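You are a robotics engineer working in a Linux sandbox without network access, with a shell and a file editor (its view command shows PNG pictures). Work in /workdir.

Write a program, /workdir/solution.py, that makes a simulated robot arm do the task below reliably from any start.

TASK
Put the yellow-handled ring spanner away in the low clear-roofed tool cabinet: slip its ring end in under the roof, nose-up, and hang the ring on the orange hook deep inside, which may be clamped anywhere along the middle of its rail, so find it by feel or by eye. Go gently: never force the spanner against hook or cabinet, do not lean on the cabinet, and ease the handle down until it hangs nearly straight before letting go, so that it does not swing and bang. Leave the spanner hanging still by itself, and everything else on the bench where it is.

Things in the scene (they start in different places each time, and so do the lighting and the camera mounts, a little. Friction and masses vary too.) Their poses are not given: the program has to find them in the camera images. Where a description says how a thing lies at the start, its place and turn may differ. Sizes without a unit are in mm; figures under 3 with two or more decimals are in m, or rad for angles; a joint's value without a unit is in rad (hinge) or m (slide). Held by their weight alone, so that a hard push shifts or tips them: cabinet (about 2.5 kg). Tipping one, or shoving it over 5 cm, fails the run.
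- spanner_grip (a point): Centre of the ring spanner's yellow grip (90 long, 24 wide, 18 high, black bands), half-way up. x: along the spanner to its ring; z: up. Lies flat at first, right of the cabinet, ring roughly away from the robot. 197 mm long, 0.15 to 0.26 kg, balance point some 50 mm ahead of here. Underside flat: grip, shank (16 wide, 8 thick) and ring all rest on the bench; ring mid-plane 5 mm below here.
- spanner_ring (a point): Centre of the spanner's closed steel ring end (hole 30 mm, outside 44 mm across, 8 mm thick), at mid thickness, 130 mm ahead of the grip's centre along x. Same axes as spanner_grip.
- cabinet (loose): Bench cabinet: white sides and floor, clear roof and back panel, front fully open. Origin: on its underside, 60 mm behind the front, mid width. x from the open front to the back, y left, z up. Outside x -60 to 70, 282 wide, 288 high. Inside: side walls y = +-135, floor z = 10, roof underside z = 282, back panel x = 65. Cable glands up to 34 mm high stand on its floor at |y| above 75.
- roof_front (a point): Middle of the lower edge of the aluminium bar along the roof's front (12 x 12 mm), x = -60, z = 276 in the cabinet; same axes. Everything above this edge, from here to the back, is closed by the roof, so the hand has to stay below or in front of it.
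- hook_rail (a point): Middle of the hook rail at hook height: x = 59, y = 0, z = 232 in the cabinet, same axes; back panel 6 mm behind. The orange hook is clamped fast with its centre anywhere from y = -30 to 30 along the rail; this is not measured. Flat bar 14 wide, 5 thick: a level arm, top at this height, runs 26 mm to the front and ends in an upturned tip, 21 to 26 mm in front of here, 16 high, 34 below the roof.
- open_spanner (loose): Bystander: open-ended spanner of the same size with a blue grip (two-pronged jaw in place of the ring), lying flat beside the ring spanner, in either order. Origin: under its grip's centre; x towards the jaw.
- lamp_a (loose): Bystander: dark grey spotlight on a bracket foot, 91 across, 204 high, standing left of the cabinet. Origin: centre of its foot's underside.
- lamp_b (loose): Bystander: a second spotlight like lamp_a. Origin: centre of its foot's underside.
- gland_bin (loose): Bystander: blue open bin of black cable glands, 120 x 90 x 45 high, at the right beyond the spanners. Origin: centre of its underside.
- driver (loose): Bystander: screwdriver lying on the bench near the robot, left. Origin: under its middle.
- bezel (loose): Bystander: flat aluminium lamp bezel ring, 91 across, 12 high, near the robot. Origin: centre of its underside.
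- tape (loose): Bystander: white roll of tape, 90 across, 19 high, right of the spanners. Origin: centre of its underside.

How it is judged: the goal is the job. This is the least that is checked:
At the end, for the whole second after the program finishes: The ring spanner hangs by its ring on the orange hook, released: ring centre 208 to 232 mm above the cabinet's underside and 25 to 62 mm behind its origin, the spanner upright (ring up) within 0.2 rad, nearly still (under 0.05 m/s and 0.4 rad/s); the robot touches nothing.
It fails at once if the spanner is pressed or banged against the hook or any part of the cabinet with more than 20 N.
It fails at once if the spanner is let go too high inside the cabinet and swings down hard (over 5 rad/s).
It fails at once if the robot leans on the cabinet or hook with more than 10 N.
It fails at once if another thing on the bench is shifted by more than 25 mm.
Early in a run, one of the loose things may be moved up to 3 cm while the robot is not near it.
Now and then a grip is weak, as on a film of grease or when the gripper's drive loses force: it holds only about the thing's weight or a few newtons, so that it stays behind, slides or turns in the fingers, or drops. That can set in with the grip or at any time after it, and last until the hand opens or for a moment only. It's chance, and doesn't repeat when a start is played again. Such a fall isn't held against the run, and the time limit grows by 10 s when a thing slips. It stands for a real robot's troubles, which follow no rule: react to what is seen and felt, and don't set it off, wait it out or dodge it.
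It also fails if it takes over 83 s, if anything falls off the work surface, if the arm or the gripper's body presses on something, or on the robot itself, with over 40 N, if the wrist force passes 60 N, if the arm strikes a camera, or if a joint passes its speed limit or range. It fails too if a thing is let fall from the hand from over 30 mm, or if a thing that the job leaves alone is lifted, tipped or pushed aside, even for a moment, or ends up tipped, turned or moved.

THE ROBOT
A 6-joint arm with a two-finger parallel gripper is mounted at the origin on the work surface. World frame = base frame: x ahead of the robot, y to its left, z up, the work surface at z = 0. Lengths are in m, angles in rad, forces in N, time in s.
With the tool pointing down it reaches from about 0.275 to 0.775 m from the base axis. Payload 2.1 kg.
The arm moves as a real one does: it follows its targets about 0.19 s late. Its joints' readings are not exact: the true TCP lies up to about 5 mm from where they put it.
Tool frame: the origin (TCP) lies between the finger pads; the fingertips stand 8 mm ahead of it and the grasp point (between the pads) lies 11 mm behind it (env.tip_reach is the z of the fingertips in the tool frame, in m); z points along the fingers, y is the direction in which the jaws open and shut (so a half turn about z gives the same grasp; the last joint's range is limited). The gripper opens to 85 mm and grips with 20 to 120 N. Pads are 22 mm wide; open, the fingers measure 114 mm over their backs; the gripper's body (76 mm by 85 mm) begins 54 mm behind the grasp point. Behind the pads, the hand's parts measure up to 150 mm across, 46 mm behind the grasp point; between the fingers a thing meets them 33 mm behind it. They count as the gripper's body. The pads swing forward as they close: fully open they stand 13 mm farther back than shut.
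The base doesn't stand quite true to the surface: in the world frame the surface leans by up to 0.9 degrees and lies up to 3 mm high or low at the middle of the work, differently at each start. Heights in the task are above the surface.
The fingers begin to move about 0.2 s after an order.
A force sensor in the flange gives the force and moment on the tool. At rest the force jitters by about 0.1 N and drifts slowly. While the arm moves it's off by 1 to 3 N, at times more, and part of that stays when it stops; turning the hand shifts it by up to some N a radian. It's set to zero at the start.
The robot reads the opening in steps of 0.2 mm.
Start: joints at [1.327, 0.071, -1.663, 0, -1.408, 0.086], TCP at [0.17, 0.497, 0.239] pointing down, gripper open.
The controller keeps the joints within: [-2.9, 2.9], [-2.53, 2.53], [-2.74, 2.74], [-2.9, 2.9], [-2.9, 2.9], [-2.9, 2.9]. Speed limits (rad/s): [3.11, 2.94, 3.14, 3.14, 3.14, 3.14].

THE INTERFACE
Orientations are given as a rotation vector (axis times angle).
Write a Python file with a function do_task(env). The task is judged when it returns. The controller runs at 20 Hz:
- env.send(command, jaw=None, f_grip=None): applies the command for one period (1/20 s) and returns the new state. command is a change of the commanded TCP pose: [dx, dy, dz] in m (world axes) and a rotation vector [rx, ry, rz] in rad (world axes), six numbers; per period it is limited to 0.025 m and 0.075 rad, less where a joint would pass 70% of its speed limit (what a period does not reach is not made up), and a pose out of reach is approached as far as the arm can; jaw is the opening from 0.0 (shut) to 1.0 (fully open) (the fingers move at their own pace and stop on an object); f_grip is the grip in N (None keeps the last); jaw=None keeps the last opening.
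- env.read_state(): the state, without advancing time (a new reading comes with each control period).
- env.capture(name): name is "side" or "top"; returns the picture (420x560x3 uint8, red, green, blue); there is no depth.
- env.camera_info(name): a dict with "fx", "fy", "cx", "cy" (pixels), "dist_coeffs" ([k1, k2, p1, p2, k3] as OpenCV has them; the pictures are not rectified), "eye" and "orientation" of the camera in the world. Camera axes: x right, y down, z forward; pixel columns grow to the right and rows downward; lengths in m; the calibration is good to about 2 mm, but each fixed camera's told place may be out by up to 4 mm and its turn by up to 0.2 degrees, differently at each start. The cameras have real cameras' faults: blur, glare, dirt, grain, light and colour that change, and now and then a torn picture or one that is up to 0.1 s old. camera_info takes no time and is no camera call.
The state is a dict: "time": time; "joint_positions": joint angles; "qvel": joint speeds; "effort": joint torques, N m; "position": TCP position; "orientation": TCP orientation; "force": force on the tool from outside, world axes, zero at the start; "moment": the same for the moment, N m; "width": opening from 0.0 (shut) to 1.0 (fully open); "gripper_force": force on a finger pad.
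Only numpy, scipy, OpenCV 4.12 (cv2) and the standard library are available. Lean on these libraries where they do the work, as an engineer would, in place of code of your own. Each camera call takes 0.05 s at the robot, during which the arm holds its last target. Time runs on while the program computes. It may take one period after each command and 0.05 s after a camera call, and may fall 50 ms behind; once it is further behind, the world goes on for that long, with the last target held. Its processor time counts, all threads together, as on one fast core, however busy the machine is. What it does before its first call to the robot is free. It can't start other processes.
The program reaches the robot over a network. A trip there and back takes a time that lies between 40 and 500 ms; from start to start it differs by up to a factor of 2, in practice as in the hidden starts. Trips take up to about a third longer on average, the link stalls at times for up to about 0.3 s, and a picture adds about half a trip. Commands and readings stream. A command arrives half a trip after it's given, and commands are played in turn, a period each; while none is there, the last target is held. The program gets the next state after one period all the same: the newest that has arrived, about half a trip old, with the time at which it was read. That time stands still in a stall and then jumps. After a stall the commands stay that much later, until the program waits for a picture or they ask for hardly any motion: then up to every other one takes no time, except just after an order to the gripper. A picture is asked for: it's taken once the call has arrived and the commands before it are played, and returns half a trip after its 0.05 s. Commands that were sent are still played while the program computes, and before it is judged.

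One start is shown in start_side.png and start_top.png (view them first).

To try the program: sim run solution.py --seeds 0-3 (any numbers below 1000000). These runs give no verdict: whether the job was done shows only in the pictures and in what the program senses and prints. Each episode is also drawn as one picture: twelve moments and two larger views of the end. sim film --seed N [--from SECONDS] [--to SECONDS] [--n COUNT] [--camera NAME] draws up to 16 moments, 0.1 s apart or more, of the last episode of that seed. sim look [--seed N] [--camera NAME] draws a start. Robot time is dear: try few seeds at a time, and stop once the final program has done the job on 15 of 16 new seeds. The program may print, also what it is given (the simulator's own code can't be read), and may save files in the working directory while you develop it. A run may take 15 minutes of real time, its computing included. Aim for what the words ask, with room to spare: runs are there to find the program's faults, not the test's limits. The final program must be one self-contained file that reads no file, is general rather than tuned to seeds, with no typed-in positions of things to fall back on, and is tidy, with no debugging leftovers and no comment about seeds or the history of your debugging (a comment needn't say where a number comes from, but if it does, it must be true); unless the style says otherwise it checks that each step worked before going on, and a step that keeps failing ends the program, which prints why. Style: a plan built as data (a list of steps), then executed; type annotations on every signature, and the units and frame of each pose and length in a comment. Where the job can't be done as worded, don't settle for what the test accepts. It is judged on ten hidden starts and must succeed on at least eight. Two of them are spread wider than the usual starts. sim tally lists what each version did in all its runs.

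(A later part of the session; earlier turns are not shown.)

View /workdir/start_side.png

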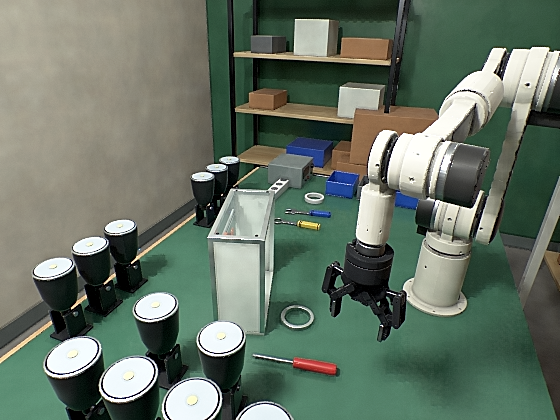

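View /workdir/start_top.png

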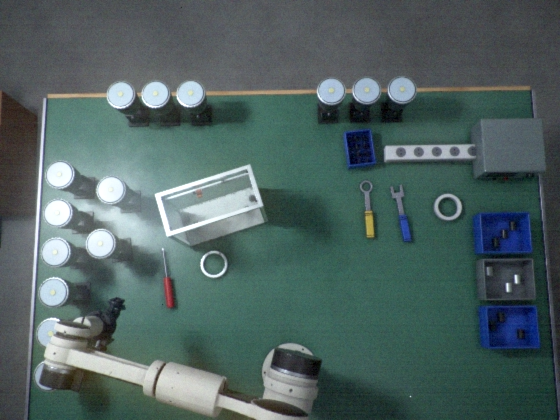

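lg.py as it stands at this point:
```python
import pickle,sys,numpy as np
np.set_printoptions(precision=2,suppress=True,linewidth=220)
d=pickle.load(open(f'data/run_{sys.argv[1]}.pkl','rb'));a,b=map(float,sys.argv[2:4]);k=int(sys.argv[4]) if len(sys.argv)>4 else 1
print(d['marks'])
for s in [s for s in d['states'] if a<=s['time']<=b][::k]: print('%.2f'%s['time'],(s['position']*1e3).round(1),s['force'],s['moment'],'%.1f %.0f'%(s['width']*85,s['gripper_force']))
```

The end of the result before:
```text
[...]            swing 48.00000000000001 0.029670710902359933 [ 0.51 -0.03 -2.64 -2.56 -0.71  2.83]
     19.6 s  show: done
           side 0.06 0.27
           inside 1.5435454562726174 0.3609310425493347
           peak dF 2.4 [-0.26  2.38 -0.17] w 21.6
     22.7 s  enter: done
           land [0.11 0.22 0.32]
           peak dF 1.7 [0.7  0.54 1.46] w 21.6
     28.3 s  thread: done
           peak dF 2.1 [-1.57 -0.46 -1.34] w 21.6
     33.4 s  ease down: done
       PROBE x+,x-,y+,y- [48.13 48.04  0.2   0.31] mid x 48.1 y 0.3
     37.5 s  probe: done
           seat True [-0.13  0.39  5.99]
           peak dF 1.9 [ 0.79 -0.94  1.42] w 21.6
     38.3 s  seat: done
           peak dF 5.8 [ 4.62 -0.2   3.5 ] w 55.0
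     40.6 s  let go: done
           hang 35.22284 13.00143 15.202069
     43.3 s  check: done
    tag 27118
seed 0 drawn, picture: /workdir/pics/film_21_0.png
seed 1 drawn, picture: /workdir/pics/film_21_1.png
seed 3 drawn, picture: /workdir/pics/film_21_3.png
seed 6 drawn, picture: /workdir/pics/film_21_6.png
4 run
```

```bash
cd /workdir; python3 lg.py 22998 19.5 24 2 | cut -c1-100; python3 lg.py 27118 32 41 3| cut -c1-100; cat > v6.py <<'E'
import pickle,sys,cv2,numpy as np
rows=[]
for tag in sys.argv[1:]:
    d=pickle.load(open(f'data/run_{tag}.pkl','rb'));S=d['shots'];print([(n,round(t,1)) for n,t,_ in S])
    rows.append(np.hstack([cv2.resize(S[i][2][130:330,130:400],None,fx=1.5,fy=1.5,interpolation=cv2.INTER_CUBIC) for i in (0,1,3,4,6)]))
    rows.append(np.hstack([cv2.resize(S[i][2][130:330,130:400],None,fx=1.5,fy=1.5,interpolation=cv2.INTER_CUBIC) for i in (9,11,12,13,15)]))
cv2.imwrite('pics/R.png',np.vstack(rows)[...,::-1])
E
python3 v6.py 22998 21070
```

View /workdir/pics/R.png

```text
[('survey', 4), ('look', 49), ('pick', 51), ('show', 219), ('enter', 318), ('look', 540), ('pick', 5
19.57 [284.  211.6 206.2] [ 3.82 -4.48 -2.08] [-0.15  0.08 -0.06] 22.1 75
19.67 [284.  211.6 206.2] [ 3.52 -4.03 -2.47] [-0.15  0.08 -0.05] 22.1 75
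19.77 [284.  211.6 206.2] [ 4.   -4.19 -2.4 ] [-0.15  0.09 -0.06] 22.1 75
19.87 [284.1 211.7 206.2] [ 3.62 -4.76 -2.39] [-0.13  0.1  -0.05] 22.1 75
19.97 [284.9 212.  206.1] [ 3.5  -4.55 -1.77] [-0.13  0.14 -0.05] 22.1 75
20.07 [288.8 211.8 205.1] [ 3.67 -4.07 -2.96] [-0.12  0.14 -0.05] 22.1 75
20.15 [294.7 211.8 203.8] [ 3.58 -5.05 -1.28] [-0.14  0.14 -0.05] 22.1 75
20.27 [305.6 211.6 201.5] [ 3.54 -4.91 -1.64] [-0.14  0.14 -0.05] 22.1 75
20.37 [316.  211.5 199.3] [ 3.05 -4.9  -1.19] [-0.14  0.17 -0.07] 22.1 75
20.47 [326.6 211.4 197.2] [ 2.83 -4.34 -1.63] [-0.13  0.17 -0.06] 22.1 75
20.57 [337.3 211.4 195.1] [ 3.51 -3.99 -1.76] [-0.14  0.19 -0.07] 22.1 75
20.67 [348.1 211.4 192.9] [ 3.84 -3.98 -2.47] [-0.14  0.21 -0.07] 22.1 75
20.77 [358.9 211.4 190.8] [ 2.3  -3.94 -2.1 ] [-0.13  0.24 -0.06] 22.1 75
20.83 [366.1 211.4 189.4] [ 2.94 -6.41 -0.24] [-0.47  0.13 -0.44] 21.7 76
20.97 [380.4 211.4 186.4] [ 4.12 -5.11 -2.1 ] [-0.12  0.26 -0.07] 21.4 81
21.04 [388.5 211.3 184.8] [ 2.39 -4.37 -1.23] [-0.14  0.27 -0.07] 21.4 81
21.15 [400.2 211.3 182.4] [ 4.09 -3.61 -0.74] [-0.13  0.3  -0.08] 21.4 81
21.27 [412.8 211.3 179.9] [ 4.14 -3.78 -0.68] [-0.13  0.33 -0.08] 21.4 81
21.37 [423.6 211.2 177.7] [ 3.03 -4.08 -0.46] [-0.13  0.35 -0.09] 21.4 81
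21.46 [433.3 211.2 175.7] [ 2.9  -3.95 -1.14] [-0.13  0.36 -0.08] 21.4 81
21.56 [442.7 211.  173.5] [ 2.91 -3.75 -1.44] [-0.12  0.36 -0.09] 21.4 81
21.67 [449.8 210.8 171.8] [ 3.75 -3.52 -1.37] [-0.12  0.36 -0.09] 21.4 81
21.77 [453.  210.9 171.3] [ 3.96 -3.28 -0.29] [-0.12  0.38 -0.09] 21.4 81
21.85 [454.2 211.1 171.4] [ 4.04 -4.15 -0.1 ] [-0.12  0.38 -0.08] 21.4 81
21.96 [454.8 211.2 171.6] [ 3.68 -3.76 -0.63] [-0.12  0.4  -0.1 ] 21.4 81
22.53 [455.1 211.1 171.3] [ 3.43 -4.   -0.66] [-0.12  0.39 -0.1 ] 21.4 81
23.54 [455.1 211.1 171.3] [ 3.19 -3.89 -0.38] [-0.12  0.41 -0.08] 21.4 81
23.60 [455.1 211.1 171.3] [ 3.33 -3.79 -0.55] [-0.12  0.39 -0.08] 21.4 81
23.72 [455.1 211.1 171.2] [ 3.2  -3.79 -0.65] [-0.12  0.38 -0.09] 21.4 81
23.81 [455.1 211.1 171.3] [ 3.12 -4.01 -0.58] [-0.13  0.39 -0.08] 21.4 81
23.92 [455.1 211.  171.2] [ 3.68 -4.23 -0.76] [-0.1   0.37 -0.08] 21.4 81
[('survey', 4), ('look', 57), ('pick', 59), ('show', 225), ('enter', 335), ('thread', 386), ('ease d
32.04 [460.9 206.6 110.3] [ 1.07 -1.59  0.77] [-0.24  0.85  0.01] 21.6 79
32.18 [463.7 206.  109.2] [ 0.7  -1.99  0.5 ] [-0.25  0.85  0.  ] 21.6 79
32.34 [466.9 205.4 108.1] [ 0.45 -2.75  1.41] [-0.24  0.87 -0.  ] 21.6 79
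32.49 [469.8 204.8 106.6] [ 1.29 -2.05  1.03] [-0.24  0.87 -0.  ] 21.6 79
32.64 [472.6 204.4 104.9] [ 1.33 -1.72  0.2 ] [-0.25  0.89 -0.02] 21.6 79
32.78 [475.9 204.6 103.9] [ 0.95 -2.02 -0.1 ] [-0.24  0.89 -0.02] 21.6 79
32.93 [479.5 205.1 102.8] [ 0.69 -1.47  0.19] [-0.24  0.91 -0.02] 21.6 79
33.08 [483.3 205.7 101.8] [ 0.87 -2.56  1.18] [-0.25  0.92 -0.01] 21.6 79
33.23 [488.  206.8 100.8] [-0.28 -3.1   0.95] [-0.27  0.93 -0.03] 21.6 79
33.39 [492.9 208.5  99.7] [-0.94 -2.8  -0.21] [-0.28  1.   -0.  ] 21.6 79
33.53 [497.1 210.8  98.7] [-0.72 -2.99  1.42] [-0.23  0.73 -0.11] 21.6 79
33.67 [499.3 212.5  97. ] [-2.3  -3.1   1.79] [-0.25  0.68 -0.07] 21.6 79
33.83 [500.3 213.4  97.7] [-2.   -3.34 -0.19] [-0.33  1.1  -0.03] 21.6 79
33.99 [500.9 213.7  98.5] [-2.77 -2.48 -0.57] [-0.34  1.13  0.03] 21.6 79
34.14 [501.1 213.6  98.5] [-2.59 -2.14 -0.43] [-0.35  1.08  0.1 ] 21.6 79
34.29 [501.2 213.5  98.5] [-2.76 -1.84 -0.33] [-0.36  1.06  0.16] 21.6 79
34.44 [501.5 213.5  99.2] [-2.51 -2.46 -1.73] [-0.35  1.18  0.07] 21.6 79
34.58 [501.7 213.2 101.8] [-3.31 -2.32 -1.57] [-0.34  1.22  0.06] 21.6 79
34.73 [501.7 213.2 103.2] [-3.41 -2.65 -1.71] [-0.33  1.22  0.01] 21.6 79
34.88 [501.6 213.2 103.2] [-3.1  -2.8  -0.67] [-0.28  1.01 -0.05] 21.6 79
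35.04 [501.5 213.3 103.2] [-3.06 -3.31  0.18] [-0.26  0.93 -0.09] 21.6 79
35.18 [501.5 213.3 103.2] [-3.02 -3.22  0.38] [-0.24  0.83 -0.1 ] 21.6 79
35.33 [501.5 213.3 103.2] [-3.04 -3.19  0.47] [-0.24  0.81 -0.12] 21.6 79
35.48 [501.5 213.4 103.2] [-2.71 -3.45  0.63] [-0.22  0.76 -0.15] 21.6 79
35.63 [501.4 213.4 103.1] [-2.73 -3.64  1.31] [-0.22  0.7  -0.16] 21.6 79
35.79 [501.1 213.4 103.2] [-2.28 -3.37  1.47] [-0.2   0.64 -0.17] 21.6 79
35.92 [501.1 213.4 103.2] [-2.18 -3.52  1.42] [-0.21  0.68 -0.18] 21.6 79
36.09 [501.1 213.4 103.2] [-2.93 -3.95  1.61] [-0.21  0.66 -0.16] 21.6 79
36.24 [501.1 213.4 103. ] [-2.14 -3.25  2.3 ] [-0.19  0.55 -0.14] 21.6 79
36.38 [501.2 213.5 103. ] [-2.52 -3.47  2.11] [-0.2   0.54 -0.18] 21.6 79
36.40 [501.2 213.5 103. ] [-2.29 -3.67  1.8 ] [-0.19  0.54 -0.18] 21.6 79
36.69 [501.3 213.5 102.9] [-2.7  -3.65  2.25] [-0.21  0.58 -0.13] 21.6 79
36.83 [501.3 213.4 102.9] [-2.58 -3.17  2.15] [-0.21  0.55 -0.08] 21.6 79
36.99 [501.4 213.3 102.9] [-2.46 -2.78  2.62] [-0.23  0.46  0.03] 21.6 79
37.14 [501.4 213.2 102.9] [-2.73 -2.61  2.43] [-0.23  0.5   0.04] 21.6 79
37.27 [501.4 213.2 102.9] [-2.69 -2.53  2.25] [-0.23  0.5   0.04] 21.6 79
37.42 [501.4 213.2 102.9] [-2.9  -2.65  2.07] [-0.24  0.49  0.06] 21.6 79
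37.59 [501.5 213.2 102.5] [-2.54 -2.57  2.72] [-0.23  0.47 -0.01] 21.6 79
37.73 [501.3 213.5 100.2] [-2.32 -3.25  2.52] [-0.22  0.5  -0.08] 21.6 79
37.89 [501.1 213.5  98.3] [-1.71 -2.7   2.53] [-0.23  0.53 -0.03] 21.6 79
38.03 [501.1 213.5  98.3] [-2.3  -2.48  1.37] [-0.28  0.74  0.03] 21.6 79
38.18 [501.2 213.5  98.3] [-2.25 -2.54  0.73] [-0.3   0.8   0.09] 21.6 79
38.33 [501.2 213.4  98.3] [-2.43 -2.36  0.53] [-0.31  0.84  0.1 ] 21.6 79
38.48 [501.2 213.4  98.3] [-2.43 -2.42  0.62] [-0.29  0.85  0.07] 21.6 79
38.64 [501.2 213.4  98.4] [-2.6  -2.57 -0.83] [-0.33  1.13  0.03] 21.6 79
38.78 [501.7 213.4  99.2] [ 0.98 -2.39  3.41] [-0.24  0.48 -0.04] 35.9 0
38.92 [501.8 213.4  99.4] [ 1.03 -2.72  3.23] [-0.24  0.5  -0.04] 54.5 0
39.08 [501.8 213.4  99.5] [ 0.7  -1.99  3.03] [-0.23  0.51 -0.03] 55.0 0
39.23 [499.9 212.7  99.1] [ 1.83 -2.21  3.43] [-0.24  0.5  -0.04] 55.0 0
39.38 [491.8 211.8  98.9] [ 0.81 -2.21  3.49] [-0.22  0.49 -0.02] 55.0 0
39.54 [481.4 210.8  99.3] [ 1.6  -2.33  3.16] [-0.22  0.5  -0.03] 55.0 0
39.67 [472.5 209.5  99.3] [ 1.07 -2.81  2.3 ] [-0.23  0.49 -0.02] 55.0 0
39.84 [464.2 210.  101. ] [ 0.84 -2.44  3.94] [-0.23  0.48 -0.01] 55.0 0
39.97 [458.9 210.3 100.7] [ 1.7  -2.31  2.79] [-0.22  0.5  -0.02] 55.0 0
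40.12 [451.3 209.6  98.4] [ 2.03 -2.36  4.16] [-0.2   0.48 -0.01] 55.0 0
40.28 [442.6 209.2  97.6] [ 0.99 -2.68  4.08] [-0.18  0.5  -0.02] 55.0 0
40.42 [434.9 209.7  97.8] [ 0.54 -2.89  3.82] [-0.16  0.51 -0.  ] 55.0 0
40.58 [430.8 209.2  97.5] [ 1.11 -2.42  3.72] [-0.15  0.52 -0.  ] 55.0 0
[('top', 0.0), ('top', 2.7), ('top', 2.7), ('top', 2.7), ('top', 15.3), ('top', 15.3), ('top', 17.6), ('top', 17.6), ('top', 17.6), ('side', 17.6), ('side', 17.6), ('side', 22.0), ('side', 22.5), ('side', 22.5), ('side', 22.5), ('top', 33.5), ('top', 33.5), ('top', 33.5), ('top', 44.8), ('top', 44.8), ('top', 47.1), ('top', 47.1), ('top', 47.1), ('side', 47.1), ('side', 47.1), ('side', 51.6), ('top', 70.6), ('top', 70.6), ('top', 70.6)]
[('top', 0.0), ('top', 2.8), ('top', 2.8), ('top', 2.8), ('top', 17.4), ('top', 17.4), ('top', 19.7), ('top', 19.7), ('top', 19.7), ('side', 19.7), ('side', 19.7), ('top', 30.4), ('top', 30.4), ('top', 30.4), ('top', 42.2), ('top', 42.2), ('top', 44.5), ('top', 44.5), ('top', 44.5), ('side', 44.5), ('side', 44.5), ('side', 48.5), ('top', 80.6), ('top', 80.6), ('top', 80.6)]
```

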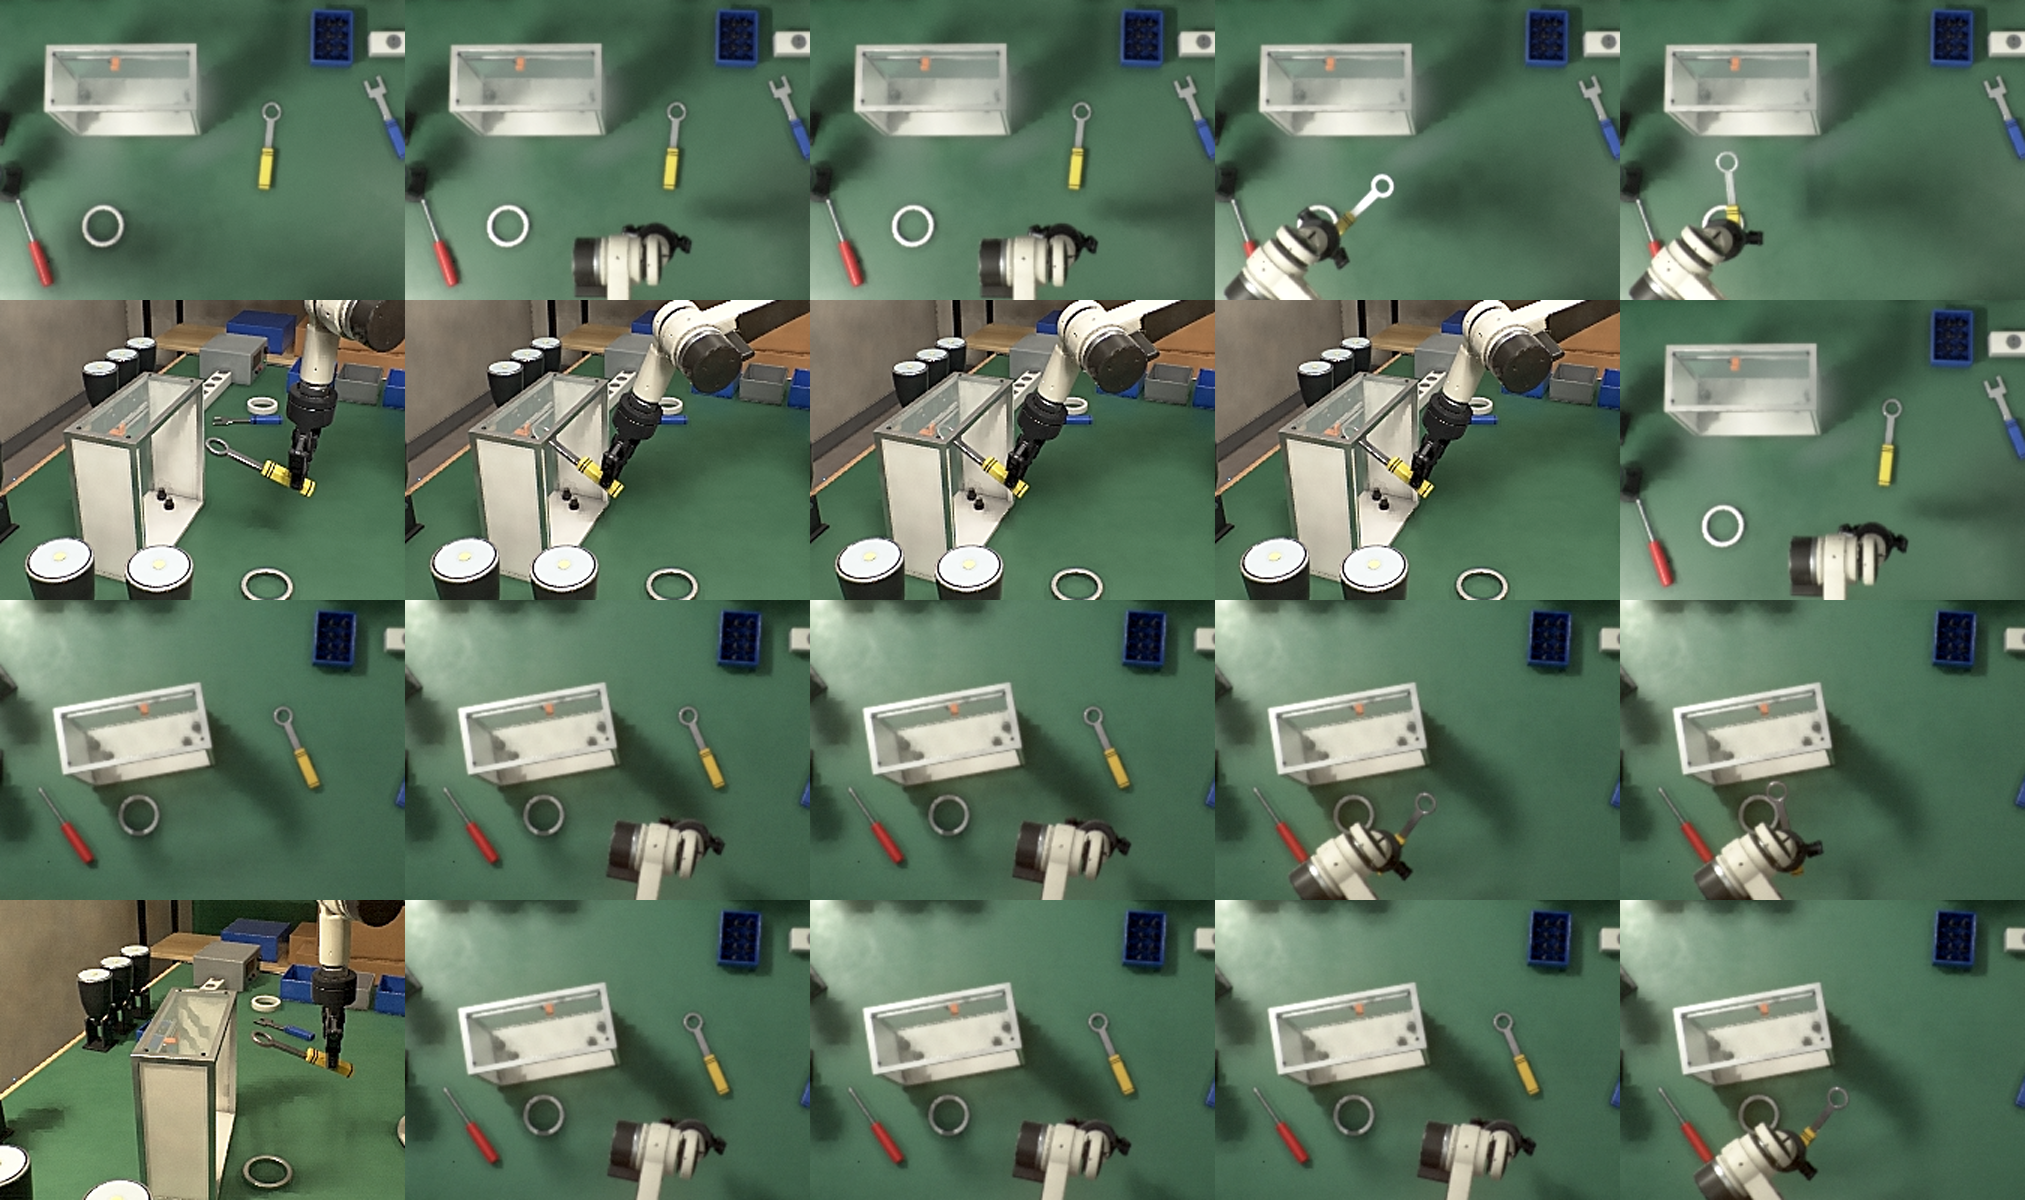

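```bash
cd /workdir; cat > sw.py <<'E'
DBG=[]
exec(open('core.py').read())
import pickle,sys
np.set_printoptions(precision=2,suppress=True,linewidth=220)
def skew(v):return np.cross(np.eye(3),v)
for tag in sys.argv[1:]:
    d=pickle.load(open(f'data/run_{tag}.pkl','rb'));S=d['states'];J=d['job'];mk=dict(d['marks']);print(tag,J['offset'])
    Rm=Rotation.from_rotvec([s['orientation'] for s in S]).as_matrix();F=np.array([s['force'] for s in S]);M=np.array([s['moment'] for s in S]);qv=np.array([np.abs(s['qvel']).max() for s in S]);w=np.array([s['width'] for s in S]);n=len(S)
    z=np.array([s['position'][2] for s in S])
    load=(np.arange(n)>=J['lifted_at'])*1.
    idx=np.r_[np.nonzero((w>.6)&(z>.05)&(np.arange(n)<J['lifted_at']))[0],np.arange(J['lifted_at']+5,mk['thread'])];idx=idx[qv[idx]<.7]
    G=skew([0,0,1])@Rm
    AM=np.concatenate([Rm,np.tile(np.eye(3),(n,1,1)),G[:,:,2:],G*load[:,None,None]],2)
    xm=np.linalg.lstsq(AM[idx].reshape(-1,10),M[idx].ravel())[0];rm=M-AM@xm
    AF=np.concatenate([Rm,np.tile(np.eye(3),(n,1,1)),np.tile([[0],[0],[1.]],(n,1,1))*load[:,None,None]],2);xf=np.linalg.lstsq(AF[idx].reshape(-1,7),F[idx].ravel())[0];rf=F-AF@xf
    print(xm,xf,rm[idx].std(0))
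    A=J['aim'][:3,:3];end=mk.get('probe',mk['seat'])+24
    for i in range(mk['ease down'],end,6):
        P=np.linalg.inv(J['aim'])@forward(S[i]['joint_positions'])@J['held']
        print('%.1f'%S[i]['time'],'th%.0f'%np.degrees(np.arctan2(P[2,0],P[0,0])),(P[:3,3]*1e3).round(1),'yaw%.0f'%np.degrees(P[1,2]),rf[i:i+3].mean(0)@A,rm[i:i+3].mean(0)@A,S[i]['joint_positions'][3:])
E
python3 sw.py 27118 22998 23590 21070
cat > probe3.py <<'E'
DBG=[]
def do_task(env):
    job=Job(env);job.survey();L=[]
    for i in range(14):
        im=job.top.picture(1);job.arm.wait(.3);L.append((job.arm.states[-1]['time'],im))
    c0=find_cabinet(job.top,job.bench_picture);s0=find_spanner(job.top,job.bench_picture)
    b=lambda im:cv2.GaussianBlur(np.log(im[110:300,60:470]+20),(0,0),1.)
    print([(round(t,1),int((np.abs((d:=b(im)-b(p))-cv2.blur(d,(15,15))).max(2)>.2).sum())) for (_,p),(t,im) in zip(L,L[1:])])
    print('spanner',(difference(s0,find_spanner(job.top,L[-1][1]))*1e3).round(),'cab',(difference(c0,find_cabinet(job.top,L[-1][1]))*1e3).round())
E
cat core.py probe3.py > p3.py; sim run p3.py --seeds 0,3,4,5,7,8,9,10 | grep -v -e peaks -e printed -e drawn
```

```text
27118 [ 3.   -0.07 -0.02]
[-0.02  0.1  -0.12 -0.07  0.04 -0.02  0.64  0.11  0.01  0.53] [ 2.87  0.32  0.54 -1.41 -2.45  0.76 -2.56] [0.03 0.02 0.06]
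28.4 th48 [ 36.6   0.2 224.5] yaw-0 [0.93 0.15 1.37] [-0.01 -0.23 -0.02] [-0.34 -0.82  0.78]
28.7 th48 [ 36.7   0.2 224. ] yaw-0 [0.93 0.43 0.67] [ 0.01 -0.24  0.03] [-0.34 -0.82  0.78]
29.0 th48 [ 36.6  -0.  231. ] yaw-0 [-0.26  0.   -0.41] [ 0.   -0.04 -0.02] [-0.33 -0.84  0.78]
29.3 th48 [ 36.5  -0.1 232. ] yaw-0 [ 0.2  -0.13 -0.51] [ 0.   -0.03 -0.03] [-0.33 -0.84  0.77]
29.6 th48 [ 36.5   0.  232.3] yaw-0 [ 0.2  -0.18 -0.46] [ 0.01 -0.03 -0.02] [-0.33 -0.84  0.78]
29.9 th51 [ 37.7  -0.5 232. ] yaw0 [0.36 0.35 0.28] [-0.01 -0.02 -0.03] [-0.4  -0.79  0.84]
30.2 th55 [ 38.7  -0.  231.4] yaw1 [-0.52  0.48  0.38] [-0.01 -0.02 -0.03] [-0.53 -0.7   0.98]
30.5 th60 [ 40.2  -0.1 231.7] yaw1 [-0.5  -0.38  0.31] [-0.01 -0.04 -0.04] [-0.69 -0.62  1.14]
30.8 th64 [ 41.1   0.6 231. ] yaw1 [ 0.52  0.12 -0.36] [-0.01 -0.05 -0.04] [-0.87 -0.55  1.31]
31.1 th67 [ 41.9   0.7 230.4] yaw1 [ 0.09 -0.48 -0.09] [-0.01 -0.05 -0.05] [-1.04 -0.5   1.47]
31.4 th69 [ 42.6   1.  230.4] yaw1 [-0.16  0.1  -0.01] [ 0.   -0.05 -0.05] [-1.21 -0.47  1.62]
31.7 th71 [ 43.2   1.  229.9] yaw1 [-0.17  0.19  0.07] [-0.01 -0.06 -0.05] [-1.38 -0.45  1.76]
32.0 th74 [ 43.8   1.1 229.1] yaw1 [0.39 0.55 0.68] [-0.01 -0.07 -0.04] [-1.56 -0.44  1.92]
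32.3 th76 [ 44.3   1.3 228.4] yaw2 [-0.17 -0.16  0.79] [-0.   -0.07 -0.04] [-1.74 -0.45  2.07]
32.6 th78 [ 44.4   1.1 226.9] yaw2 [0.41 0.35 0.06] [-0.01 -0.07 -0.05] [-1.92 -0.48  2.23]
32.9 th81 [ 45.    1.2 226.3] yaw2 [0.19 0.82 0.01] [-0.   -0.08 -0.05] [-2.1  -0.52  2.39]
33.2 th84 [ 46.    0.8 225.8] yaw2 [-0.6  -0.05  0.64] [-0.01 -0.08 -0.05] [-2.28 -0.58  2.56]
33.5 th88 [ 47.1   0.3 224.9] yaw1 [-1.41 -0.11  0.86] [ 0.   -0.29 -0.11] [-2.46 -0.66  2.73]
33.8 th90 [ 47.4   0.5 223.7] yaw1 [-2.29 -0.25 -0.91] [-0.03  0.06 -0.05] [-2.55 -0.7   2.82]
34.1 th90 [ 47.8   0.6 225. ] yaw1 [-2.79  0.73 -1.12] [-0.05  0.05  0.09] [-2.55 -0.71  2.83]
34.4 th90 [ 47.9   0.5 225.1] yaw1 [-2.75  0.7  -2.18] [-0.03  0.13  0.06] [-2.55 -0.71  2.83]
22998 [ 5.31 -1.01 -0.78]
[-0.01  0.17  0.05 -0.13  0.04 -0.    0.69  0.1   0.02  0.47] [ 4.96 -0.8  -0.58 -1.14 -4.74 -0.67 -2.5 ] [0.02 0.02 0.03]
57.4 th38 [ 34.4   0.3 226.7] yaw-0 [ 0.5  -0.13  1.42] [ 0.02 -0.22 -0.03] [-0.25 -0.89  0.72]
57.7 th38 [ 34.5   0.3 225.9] yaw-0 [1.08 0.25 2.16] [ 0.06 -0.45  0.03] [-0.25 -0.89  0.72]
58.0 th38 [ 34.   -0.1 230.1] yaw-0 [0.67 0.3  0.23] [ 0.   -0.01 -0.03] [-0.25 -0.9   0.72]
58.3 th38 [ 34.2   0.1 233.3] yaw-0 [ 0.08  0.19 -0.15] [-0.   -0.01 -0.03] [-0.25 -0.9   0.72]
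58.5 th38 [ 34.3   0.1 233.6] yaw-0 [0.03 0.19 0.07] [ 0.   -0.01 -0.04] [-0.25 -0.91  0.71]
58.9 th40 [ 35.2  -1.  233.3] yaw0 [0.35 0.1  0.31] [ 0.01 -0.01 -0.04] [-0.29 -0.86  0.77]
59.1 th44 [ 35.9  -0.4 233. ] yaw1 [0.36 0.02 0.77] [ 0.01 -0.02 -0.04] [-0.38 -0.78  0.86]
59.5 th49 [ 36.6   0.  232.5] yaw1 [ 0.06 -0.09  0.55] [ 0.02 -0.03 -0.05] [-0.52 -0.69  1.  ]
59.8 th53 [ 38.1  -0.1 232.9] yaw1 [-0.19  0.18  0.1 ] [ 0.02 -0.04 -0.06] [-0.68 -0.6   1.16]
60.1 th57 [ 39.    0.6 232.3] yaw1 [ 0.82 -0.5  -0.14] [ 0.02 -0.05 -0.07] [-0.85 -0.54  1.33]
60.4 th60 [ 39.8   0.8 231.7] yaw1 [0.3  0.15 0.79] [ 0.03 -0.05 -0.07] [-1.02 -0.5   1.48]
60.7 th63 [ 40.5   1.1 231.2] yaw1 [ 0.79 -0.1   0.43] [ 0.02 -0.05 -0.08] [-1.21 -0.47  1.65]
61.0 th66 [ 41.3   1.2 230.7] yaw1 [ 0.56 -0.14  0.42] [ 0.02 -0.06 -0.08] [-1.39 -0.46  1.8 ]
61.2 th68 [ 42.    1.5 230.2] yaw1 [0.81 0.11 0.53] [ 0.03 -0.07 -0.08] [-1.55 -0.46  1.94]
61.6 th71 [ 42.8   1.5 229.5] yaw2 [ 0.72 -0.27  0.33] [ 0.04 -0.06 -0.08] [-1.74 -0.48  2.11]
61.9 th74 [ 43.3   1.2 228.1] yaw2 [0.65 0.36 0.8 ] [ 0.05 -0.06 -0.08] [-1.93 -0.52  2.27]
62.2 th78 [ 43.9   1.1 227. ] yaw2 [ 0.75 -0.05  1.14] [ 0.04 -0.07 -0.09] [-2.11 -0.58  2.44]
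62.5 th82 [ 45.1   1.  225.9] yaw2 [ 1.2  -0.06  0.75] [ 0.05 -0.07 -0.1 ] [-2.27 -0.65  2.59]
62.8 th85 [ 46.4   0.8 226. ] yaw2 [ 0.91 -0.76  0.88] [ 0.07 -0.08 -0.1 ] [-2.36 -0.72  2.69]
63.0 th89 [ 47.4   0.8 224.1] yaw2 [ 0.11 -0.1   1.22] [ 0.07 -0.12 -0.08] [-2.46 -0.81  2.8 ]
63.4 th90 [ 47.7   0.5 225.1] yaw1 [-0.21  0.3   0.1 ] [ 0.06 -0.05 -0.06] [-2.49 -0.84  2.83]
63.7 th90 [ 47.9   0.4 225.3] yaw1 [-0.39  0.81  1.07] [ 0.03 -0.27  0.04] [-2.49 -0.84  2.83]
23590 [-1.54  2.34 -2.43]
[-0.02  0.    0.04  0.02  0.01  0.02  0.69  0.12 -0.01  0.3 ] [-1.79  2.62 -3.28 -1.92  2.62 -3.26 -1.89] [0.02 0.02 0.02]
33.8 th38 [ 34.5   0.2 226.8] yaw0 [0.36 0.08 0.98] [-0.   -0.21  0.02] [-0.   -0.82 -0.04]
34.1 th38 [ 34.6   0.1 226.1] yaw0 [ 0.85 -0.02  1.71] [-0.   -0.34  0.04] [-0.   -0.82 -0.04]
34.4 th38 [ 34.1   0.2 231.4] yaw0 [ 0.35 -0.02 -0.27] [-0.   -0.01  0.02] [-0.   -0.83 -0.04]
34.7 th38 [ 34.3   0.1 233.3] yaw0 [ 0.22 -0.15 -0.33] [-0.01  0.01  0.02] [-0.   -0.83 -0.04]
35.0 th38 [ 34.3   0.1 233.6] yaw0 [ 0.34 -0.18  0.1 ] [-0.01  0.    0.02] [-0.   -0.83 -0.04]
35.3 th40 [ 35.2   0.3 233.4] yaw0 [0.56 0.35 0.45] [-0.01 -0.    0.02] [ 0.   -0.77 -0.04]
35.6 th44 [ 35.8   0.5 233. ] yaw0 [ 0.67 -0.41  0.33] [-0.02 -0.    0.02] [ 0.   -0.67 -0.04]
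35.9 th49 [ 36.7   0.5 232.5] yaw0 [ 0.06 -0.02  0.55] [-0.02 -0.    0.02] [ 0.   -0.55 -0.04]
36.2 th53 [ 37.9   0.3 232.9] yaw0 [ 0.3   0.02 -0.2 ] [-0.02 -0.01  0.01] [ 0.   -0.44 -0.04]
36.5 th57 [ 39.1   0.1 232.1] yaw0 [-0.36  0.29  0.34] [-0.02 -0.    0.01] [ 0.   -0.32 -0.04]
36.8 th61 [ 40.3   0.  231.5] yaw0 [-0.05 -0.03  0.3 ] [-0.03 -0.01  0.01] [ 0.   -0.19 -0.04]
37.1 th65 [ 41.6   0.2 230.9] yaw0 [0.12 0.15 0.28] [-0.03 -0.    0.01] [-0.01 -0.05 -0.03]
37.4 th69 [ 42.7   0.1 230.3] yaw0 [1.11 0.2  0.76] [-0.03 -0.    0.01] [-0.    0.07 -0.03]
37.7 th72 [ 43.8   0.5 229.7] yaw0 [0.59 0.21 0.5 ] [-0.04 -0.02  0.01] [-0.01  0.2  -0.03]
38.0 th77 [ 44.2   0.7 227.7] yaw0 [0.17 0.18 0.48] [-0.04 -0.02  0.  ] [-0.01  0.35 -0.02]
38.3 th81 [ 45.3   0.7 226.8] yaw0 [0.49 0.18 1.14] [-0.04 -0.01 -0.  ] [-0.02  0.5  -0.02]
38.6 th85 [ 46.7   0.7 226.4] yaw0 [0.66 0.43 0.59] [-0.04 -0.02 -0.  ] [-0.02  0.64 -0.02]
38.9 th89 [ 47.7   0.6 225.3] yaw-0 [0.25 0.21 0.3 ] [-0.04 -0.03 -0.01] [-0.02  0.76 -0.02]
39.2 th90 [ 47.9   0.3 225.5] yaw-0 [0.04 0.27 0.2 ] [-0.06 -0.02  0.01] [-0.02  0.8  -0.02]
39.5 th90 [ 48.    0.2 225.4] yaw-0 [-0.05  0.14  0.82] [-0.05 -0.1   0.01] [-0.02  0.8  -0.02]
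39.8 th90 [ 48.3   0.1 226.4] yaw-0 [-0.57  0.29 -0.18] [-0.05  0.    0.  ] [-0.02  0.8  -0.02]
21070 [ 1.13  0.22 -0.76]
[-0.02  0.01  0.03 -0.    0.01  0.02  0.67  0.12  0.    0.4 ] [ 1.04  0.62 -0.31 -0.87 -0.69 -0.62 -2.22] [0.02 0.02 0.01]
54.1 th40 [ 34.7   0.2 226.2] yaw0 [0.57 0.08 1.75] [-0.   -0.23  0.  ] [-0.11 -1.01  0.45]
54.4 th40 [ 34.7   0.3 225.4] yaw0 [1.   0.43 2.79] [ 0.01 -0.48  0.04] [-0.11 -1.    0.45]
54.7 th40 [ 34.2  -0.1 229.4] yaw0 [ 0.4   0.36 -0.3 ] [-0.01 -0.01 -0.  ] [-0.11 -1.01  0.45]
55.0 th40 [ 34.4   0.1 233.1] yaw0 [-0.07 -0.1  -0.35] [-0.01 -0.01 -0.  ] [-0.11 -1.02  0.45]
55.3 th40 [ 34.5   0.1 233.4] yaw0 [-0.25  0.18 -0.08] [-0.01  0.01 -0.  ] [-0.11 -1.02  0.45]
55.6 th42 [ 35.3  -0.5 233.2] yaw0 [ 0.31 -0.35  0.29] [-0.01 -0.01 -0.  ] [-0.13 -0.98  0.47]
55.9 th46 [ 36.1   0.  232.6] yaw1 [0.65 0.02 0.51] [-0.01 -0.02 -0.  ] [-0.19 -0.89  0.53]
56.2 th50 [ 37.    0.2 232. ] yaw0 [0.12 0.23 0.35] [-0.01 -0.01 -0.01] [-0.25 -0.8   0.58]
56.5 th54 [ 38.1   0.8 231.4] yaw-0 [-0.13  0.47  0.44] [-0.01 -0.02 -0.  ] [-0.29 -0.71  0.61]
56.8 th58 [ 39.5   0.8 230.8] yaw-2 [ 0.03 -0.06  0.24] [-0.01 -0.03 -0.  ] [-0.32 -0.59  0.61]
57.1 th62 [ 40.5   1.3 230.2] yaw-5 [-0.46  0.07  0.26] [-0.01 -0.03 -0.  ] [-0.32 -0.46  0.58]
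57.4 th66 [ 41.6   1.7 230. ] yaw-8 [-0.29 -0.2  -0.24] [-0.01 -0.03 -0.01] [-0.26 -0.32  0.5 ]
57.7 th70 [ 42.9   1.3 229.8] yaw-10 [ 0.14 -0.47 -0.18] [-0.01 -0.04 -0.01] [-0.15 -0.18  0.38]
58.0 th74 [ 43.7   1.4 229.5] yaw-11 [-0.14 -0.12 -0.27] [-0.01 -0.05 -0.  ] [-0.03 -0.04  0.27]
58.3 th77 [ 44.1   0.6 227.2] yaw-10 [-0.15 -0.32 -0.06] [-0.01 -0.03 -0.01] [0.17 0.08 0.09]
58.5 th80 [ 44.7   0.5 226.7] yaw-9 [-0.26  0.07  0.01] [-0.01 -0.03 -0.  ] [ 0.31  0.18 -0.04]
58.9 th84 [ 46.2   0.6 226.5] yaw-6 [-0.01  0.11  0.35] [-0.01 -0.03 -0.01] [ 0.51  0.33 -0.22]
59.2 th87 [ 47.4   0.7 226.8] yaw-4 [0.54 0.02 0.17] [-0.03 -0.04 -0.  ] [ 0.63  0.44 -0.34]
59.5 th90 [ 47.6   0.6 224.9] yaw-1 [0.08 0.33 0.07] [-0.03 -0.03 -0.01] [ 0.74  0.55 -0.44]
59.8 th90 [ 47.9   0.  225.3] yaw-0 [0.23 0.76 0.04] [-0.03 -0.03 -0.  ] [ 0.76  0.57 -0.46]
60.1 th90 [ 48.    0.  225.1] yaw-0 [0.2  0.32 0.19] [-0.03 -0.04 -0.  ] [ 0.76  0.57 -0.46]
60.4 th90 [ 48.1   0.4 225.8] yaw-0 [-0.05  0.32 -0.16] [-0.02 -0.03 -0.01] [ 0.77  0.57 -0.47]
seed 0: ran (12.67 s, 0.13 s of it while the program computed)
    [(3.7, 547), (4.3, 849), (5.0, 0), (5.6, 0), (6.2, 0), (6.8, 0), (7.4, 0), (8.0, 0), (8.6, 0), (9.2, 0), (9.9, 0), (10.5, 0), (11.1, 0)]
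    spanner [10. 13.  0.  0.  0. -1.] cab [-0.  0.  0.  0.  0.  0.]
seed 3: ran (12.76 s, 0.15 s of it while the program computed)
    [(3.8, 519), (4.4, 584), (5.1, 5), (5.7, 0), (6.3, 0), (6.9, 0), (7.6, 0), (8.2, 0), (8.8, 0), (9.4, 0), (10.0, 0), (10.6, 1), (11.2, 0)]
    spanner [-20.   0.   0.   0.   0.   0.] cab [-0.  0.  0.  0.  0. -0.]
seed 4: ran (13.13 s, 0.39 s of it while the program computed)
    [(4.0, 213), (4.8, 654), (5.4, 0), (6.0, 0), (6.6, 0), (7.2, 0), (7.8, 0), (8.5, 0), (9.1, 0), (9.7, 0), (10.3, 0), (10.9, 0), (11.5, 0)]
    spanner [-8. 16.  0.  0.  0. -1.] cab [-0. -0.  0.  0.  0.  0.]
seed 5: ran (11.72 s, 0.41 s of it while the program computed)
    [(3.9, 494), (4.5, 0), (5.0, 0), (5.5, 0), (6.0, 0), (6.5, 0), (7.0, 0), (7.5, 0), (8.0, 0), (8.6, 0), (9.1, 0), (9.6, 0), (10.1, 0)]
    spanner [ 19. -14.   0.   0.   0.   0.] cab [-0. -0.  0.  0.  0.  0.]
seed 7: ran (11.95 s, 0.33 s of it while the program computed)
    [(4.0, 1260), (4.5, 8), (5.0, 0), (5.5, 0), (6.1, 0), (6.6, 0), (7.2, 0), (7.7, 0), (8.2, 0), (8.7, 0), (9.2, 0), (9.8, 0), (10.3, 0)]
    spanner [0. 0. 0. 0. 0. 1.] cab [23.  8.  0.  0.  0. -0.]
seed 8: ran (13.0 s, 0.42 s of it while the program computed)
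    [(4.2, 359), (4.8, 2), (5.5, 0), (6.0, 0), (6.6, 0), (7.2, 0), (7.8, 0), (8.4, 0), (8.9, 0), (9.6, 0), (10.2, 0), (10.8, 0), (11.4, 0)]
    spanner [17.  5.  0.  0.  0. -1.] cab [ 0. -0.  0.  0.  0.  0.]
seed 9: ran (11.9 s, 0.38 s of it while the program computed)
    [(3.8, 1510), (4.4, 741), (4.9, 753), (5.4, 906), (6.0, 675), (6.5, 558), (7.1, 888), (7.6, 804), (8.1, 651), (8.7, 711), (9.2, 783), (9.7, 697), (10.2, 675)]
    spanner [-13.  20.   0.   0.   0.   0.] cab [-0. -0.  0.  0.  0.  0.]
seed 10: ran (12.17 s, 0.21 s of it while the program computed)
    [(3.7, 390), (4.3, 2496), (4.8, 4), (5.5, 3), (6.2, 2), (6.8, 2), (7.4, 1), (7.9, 1), (8.4, 3), (9.0, 4), (9.5, 3), (10.1, 3), (10.6, 2)]
    spanner [-0.  0.  0.  0.  0.  2.] cab [-14.  10.   0.   0.   0.   1.]
8 run
```

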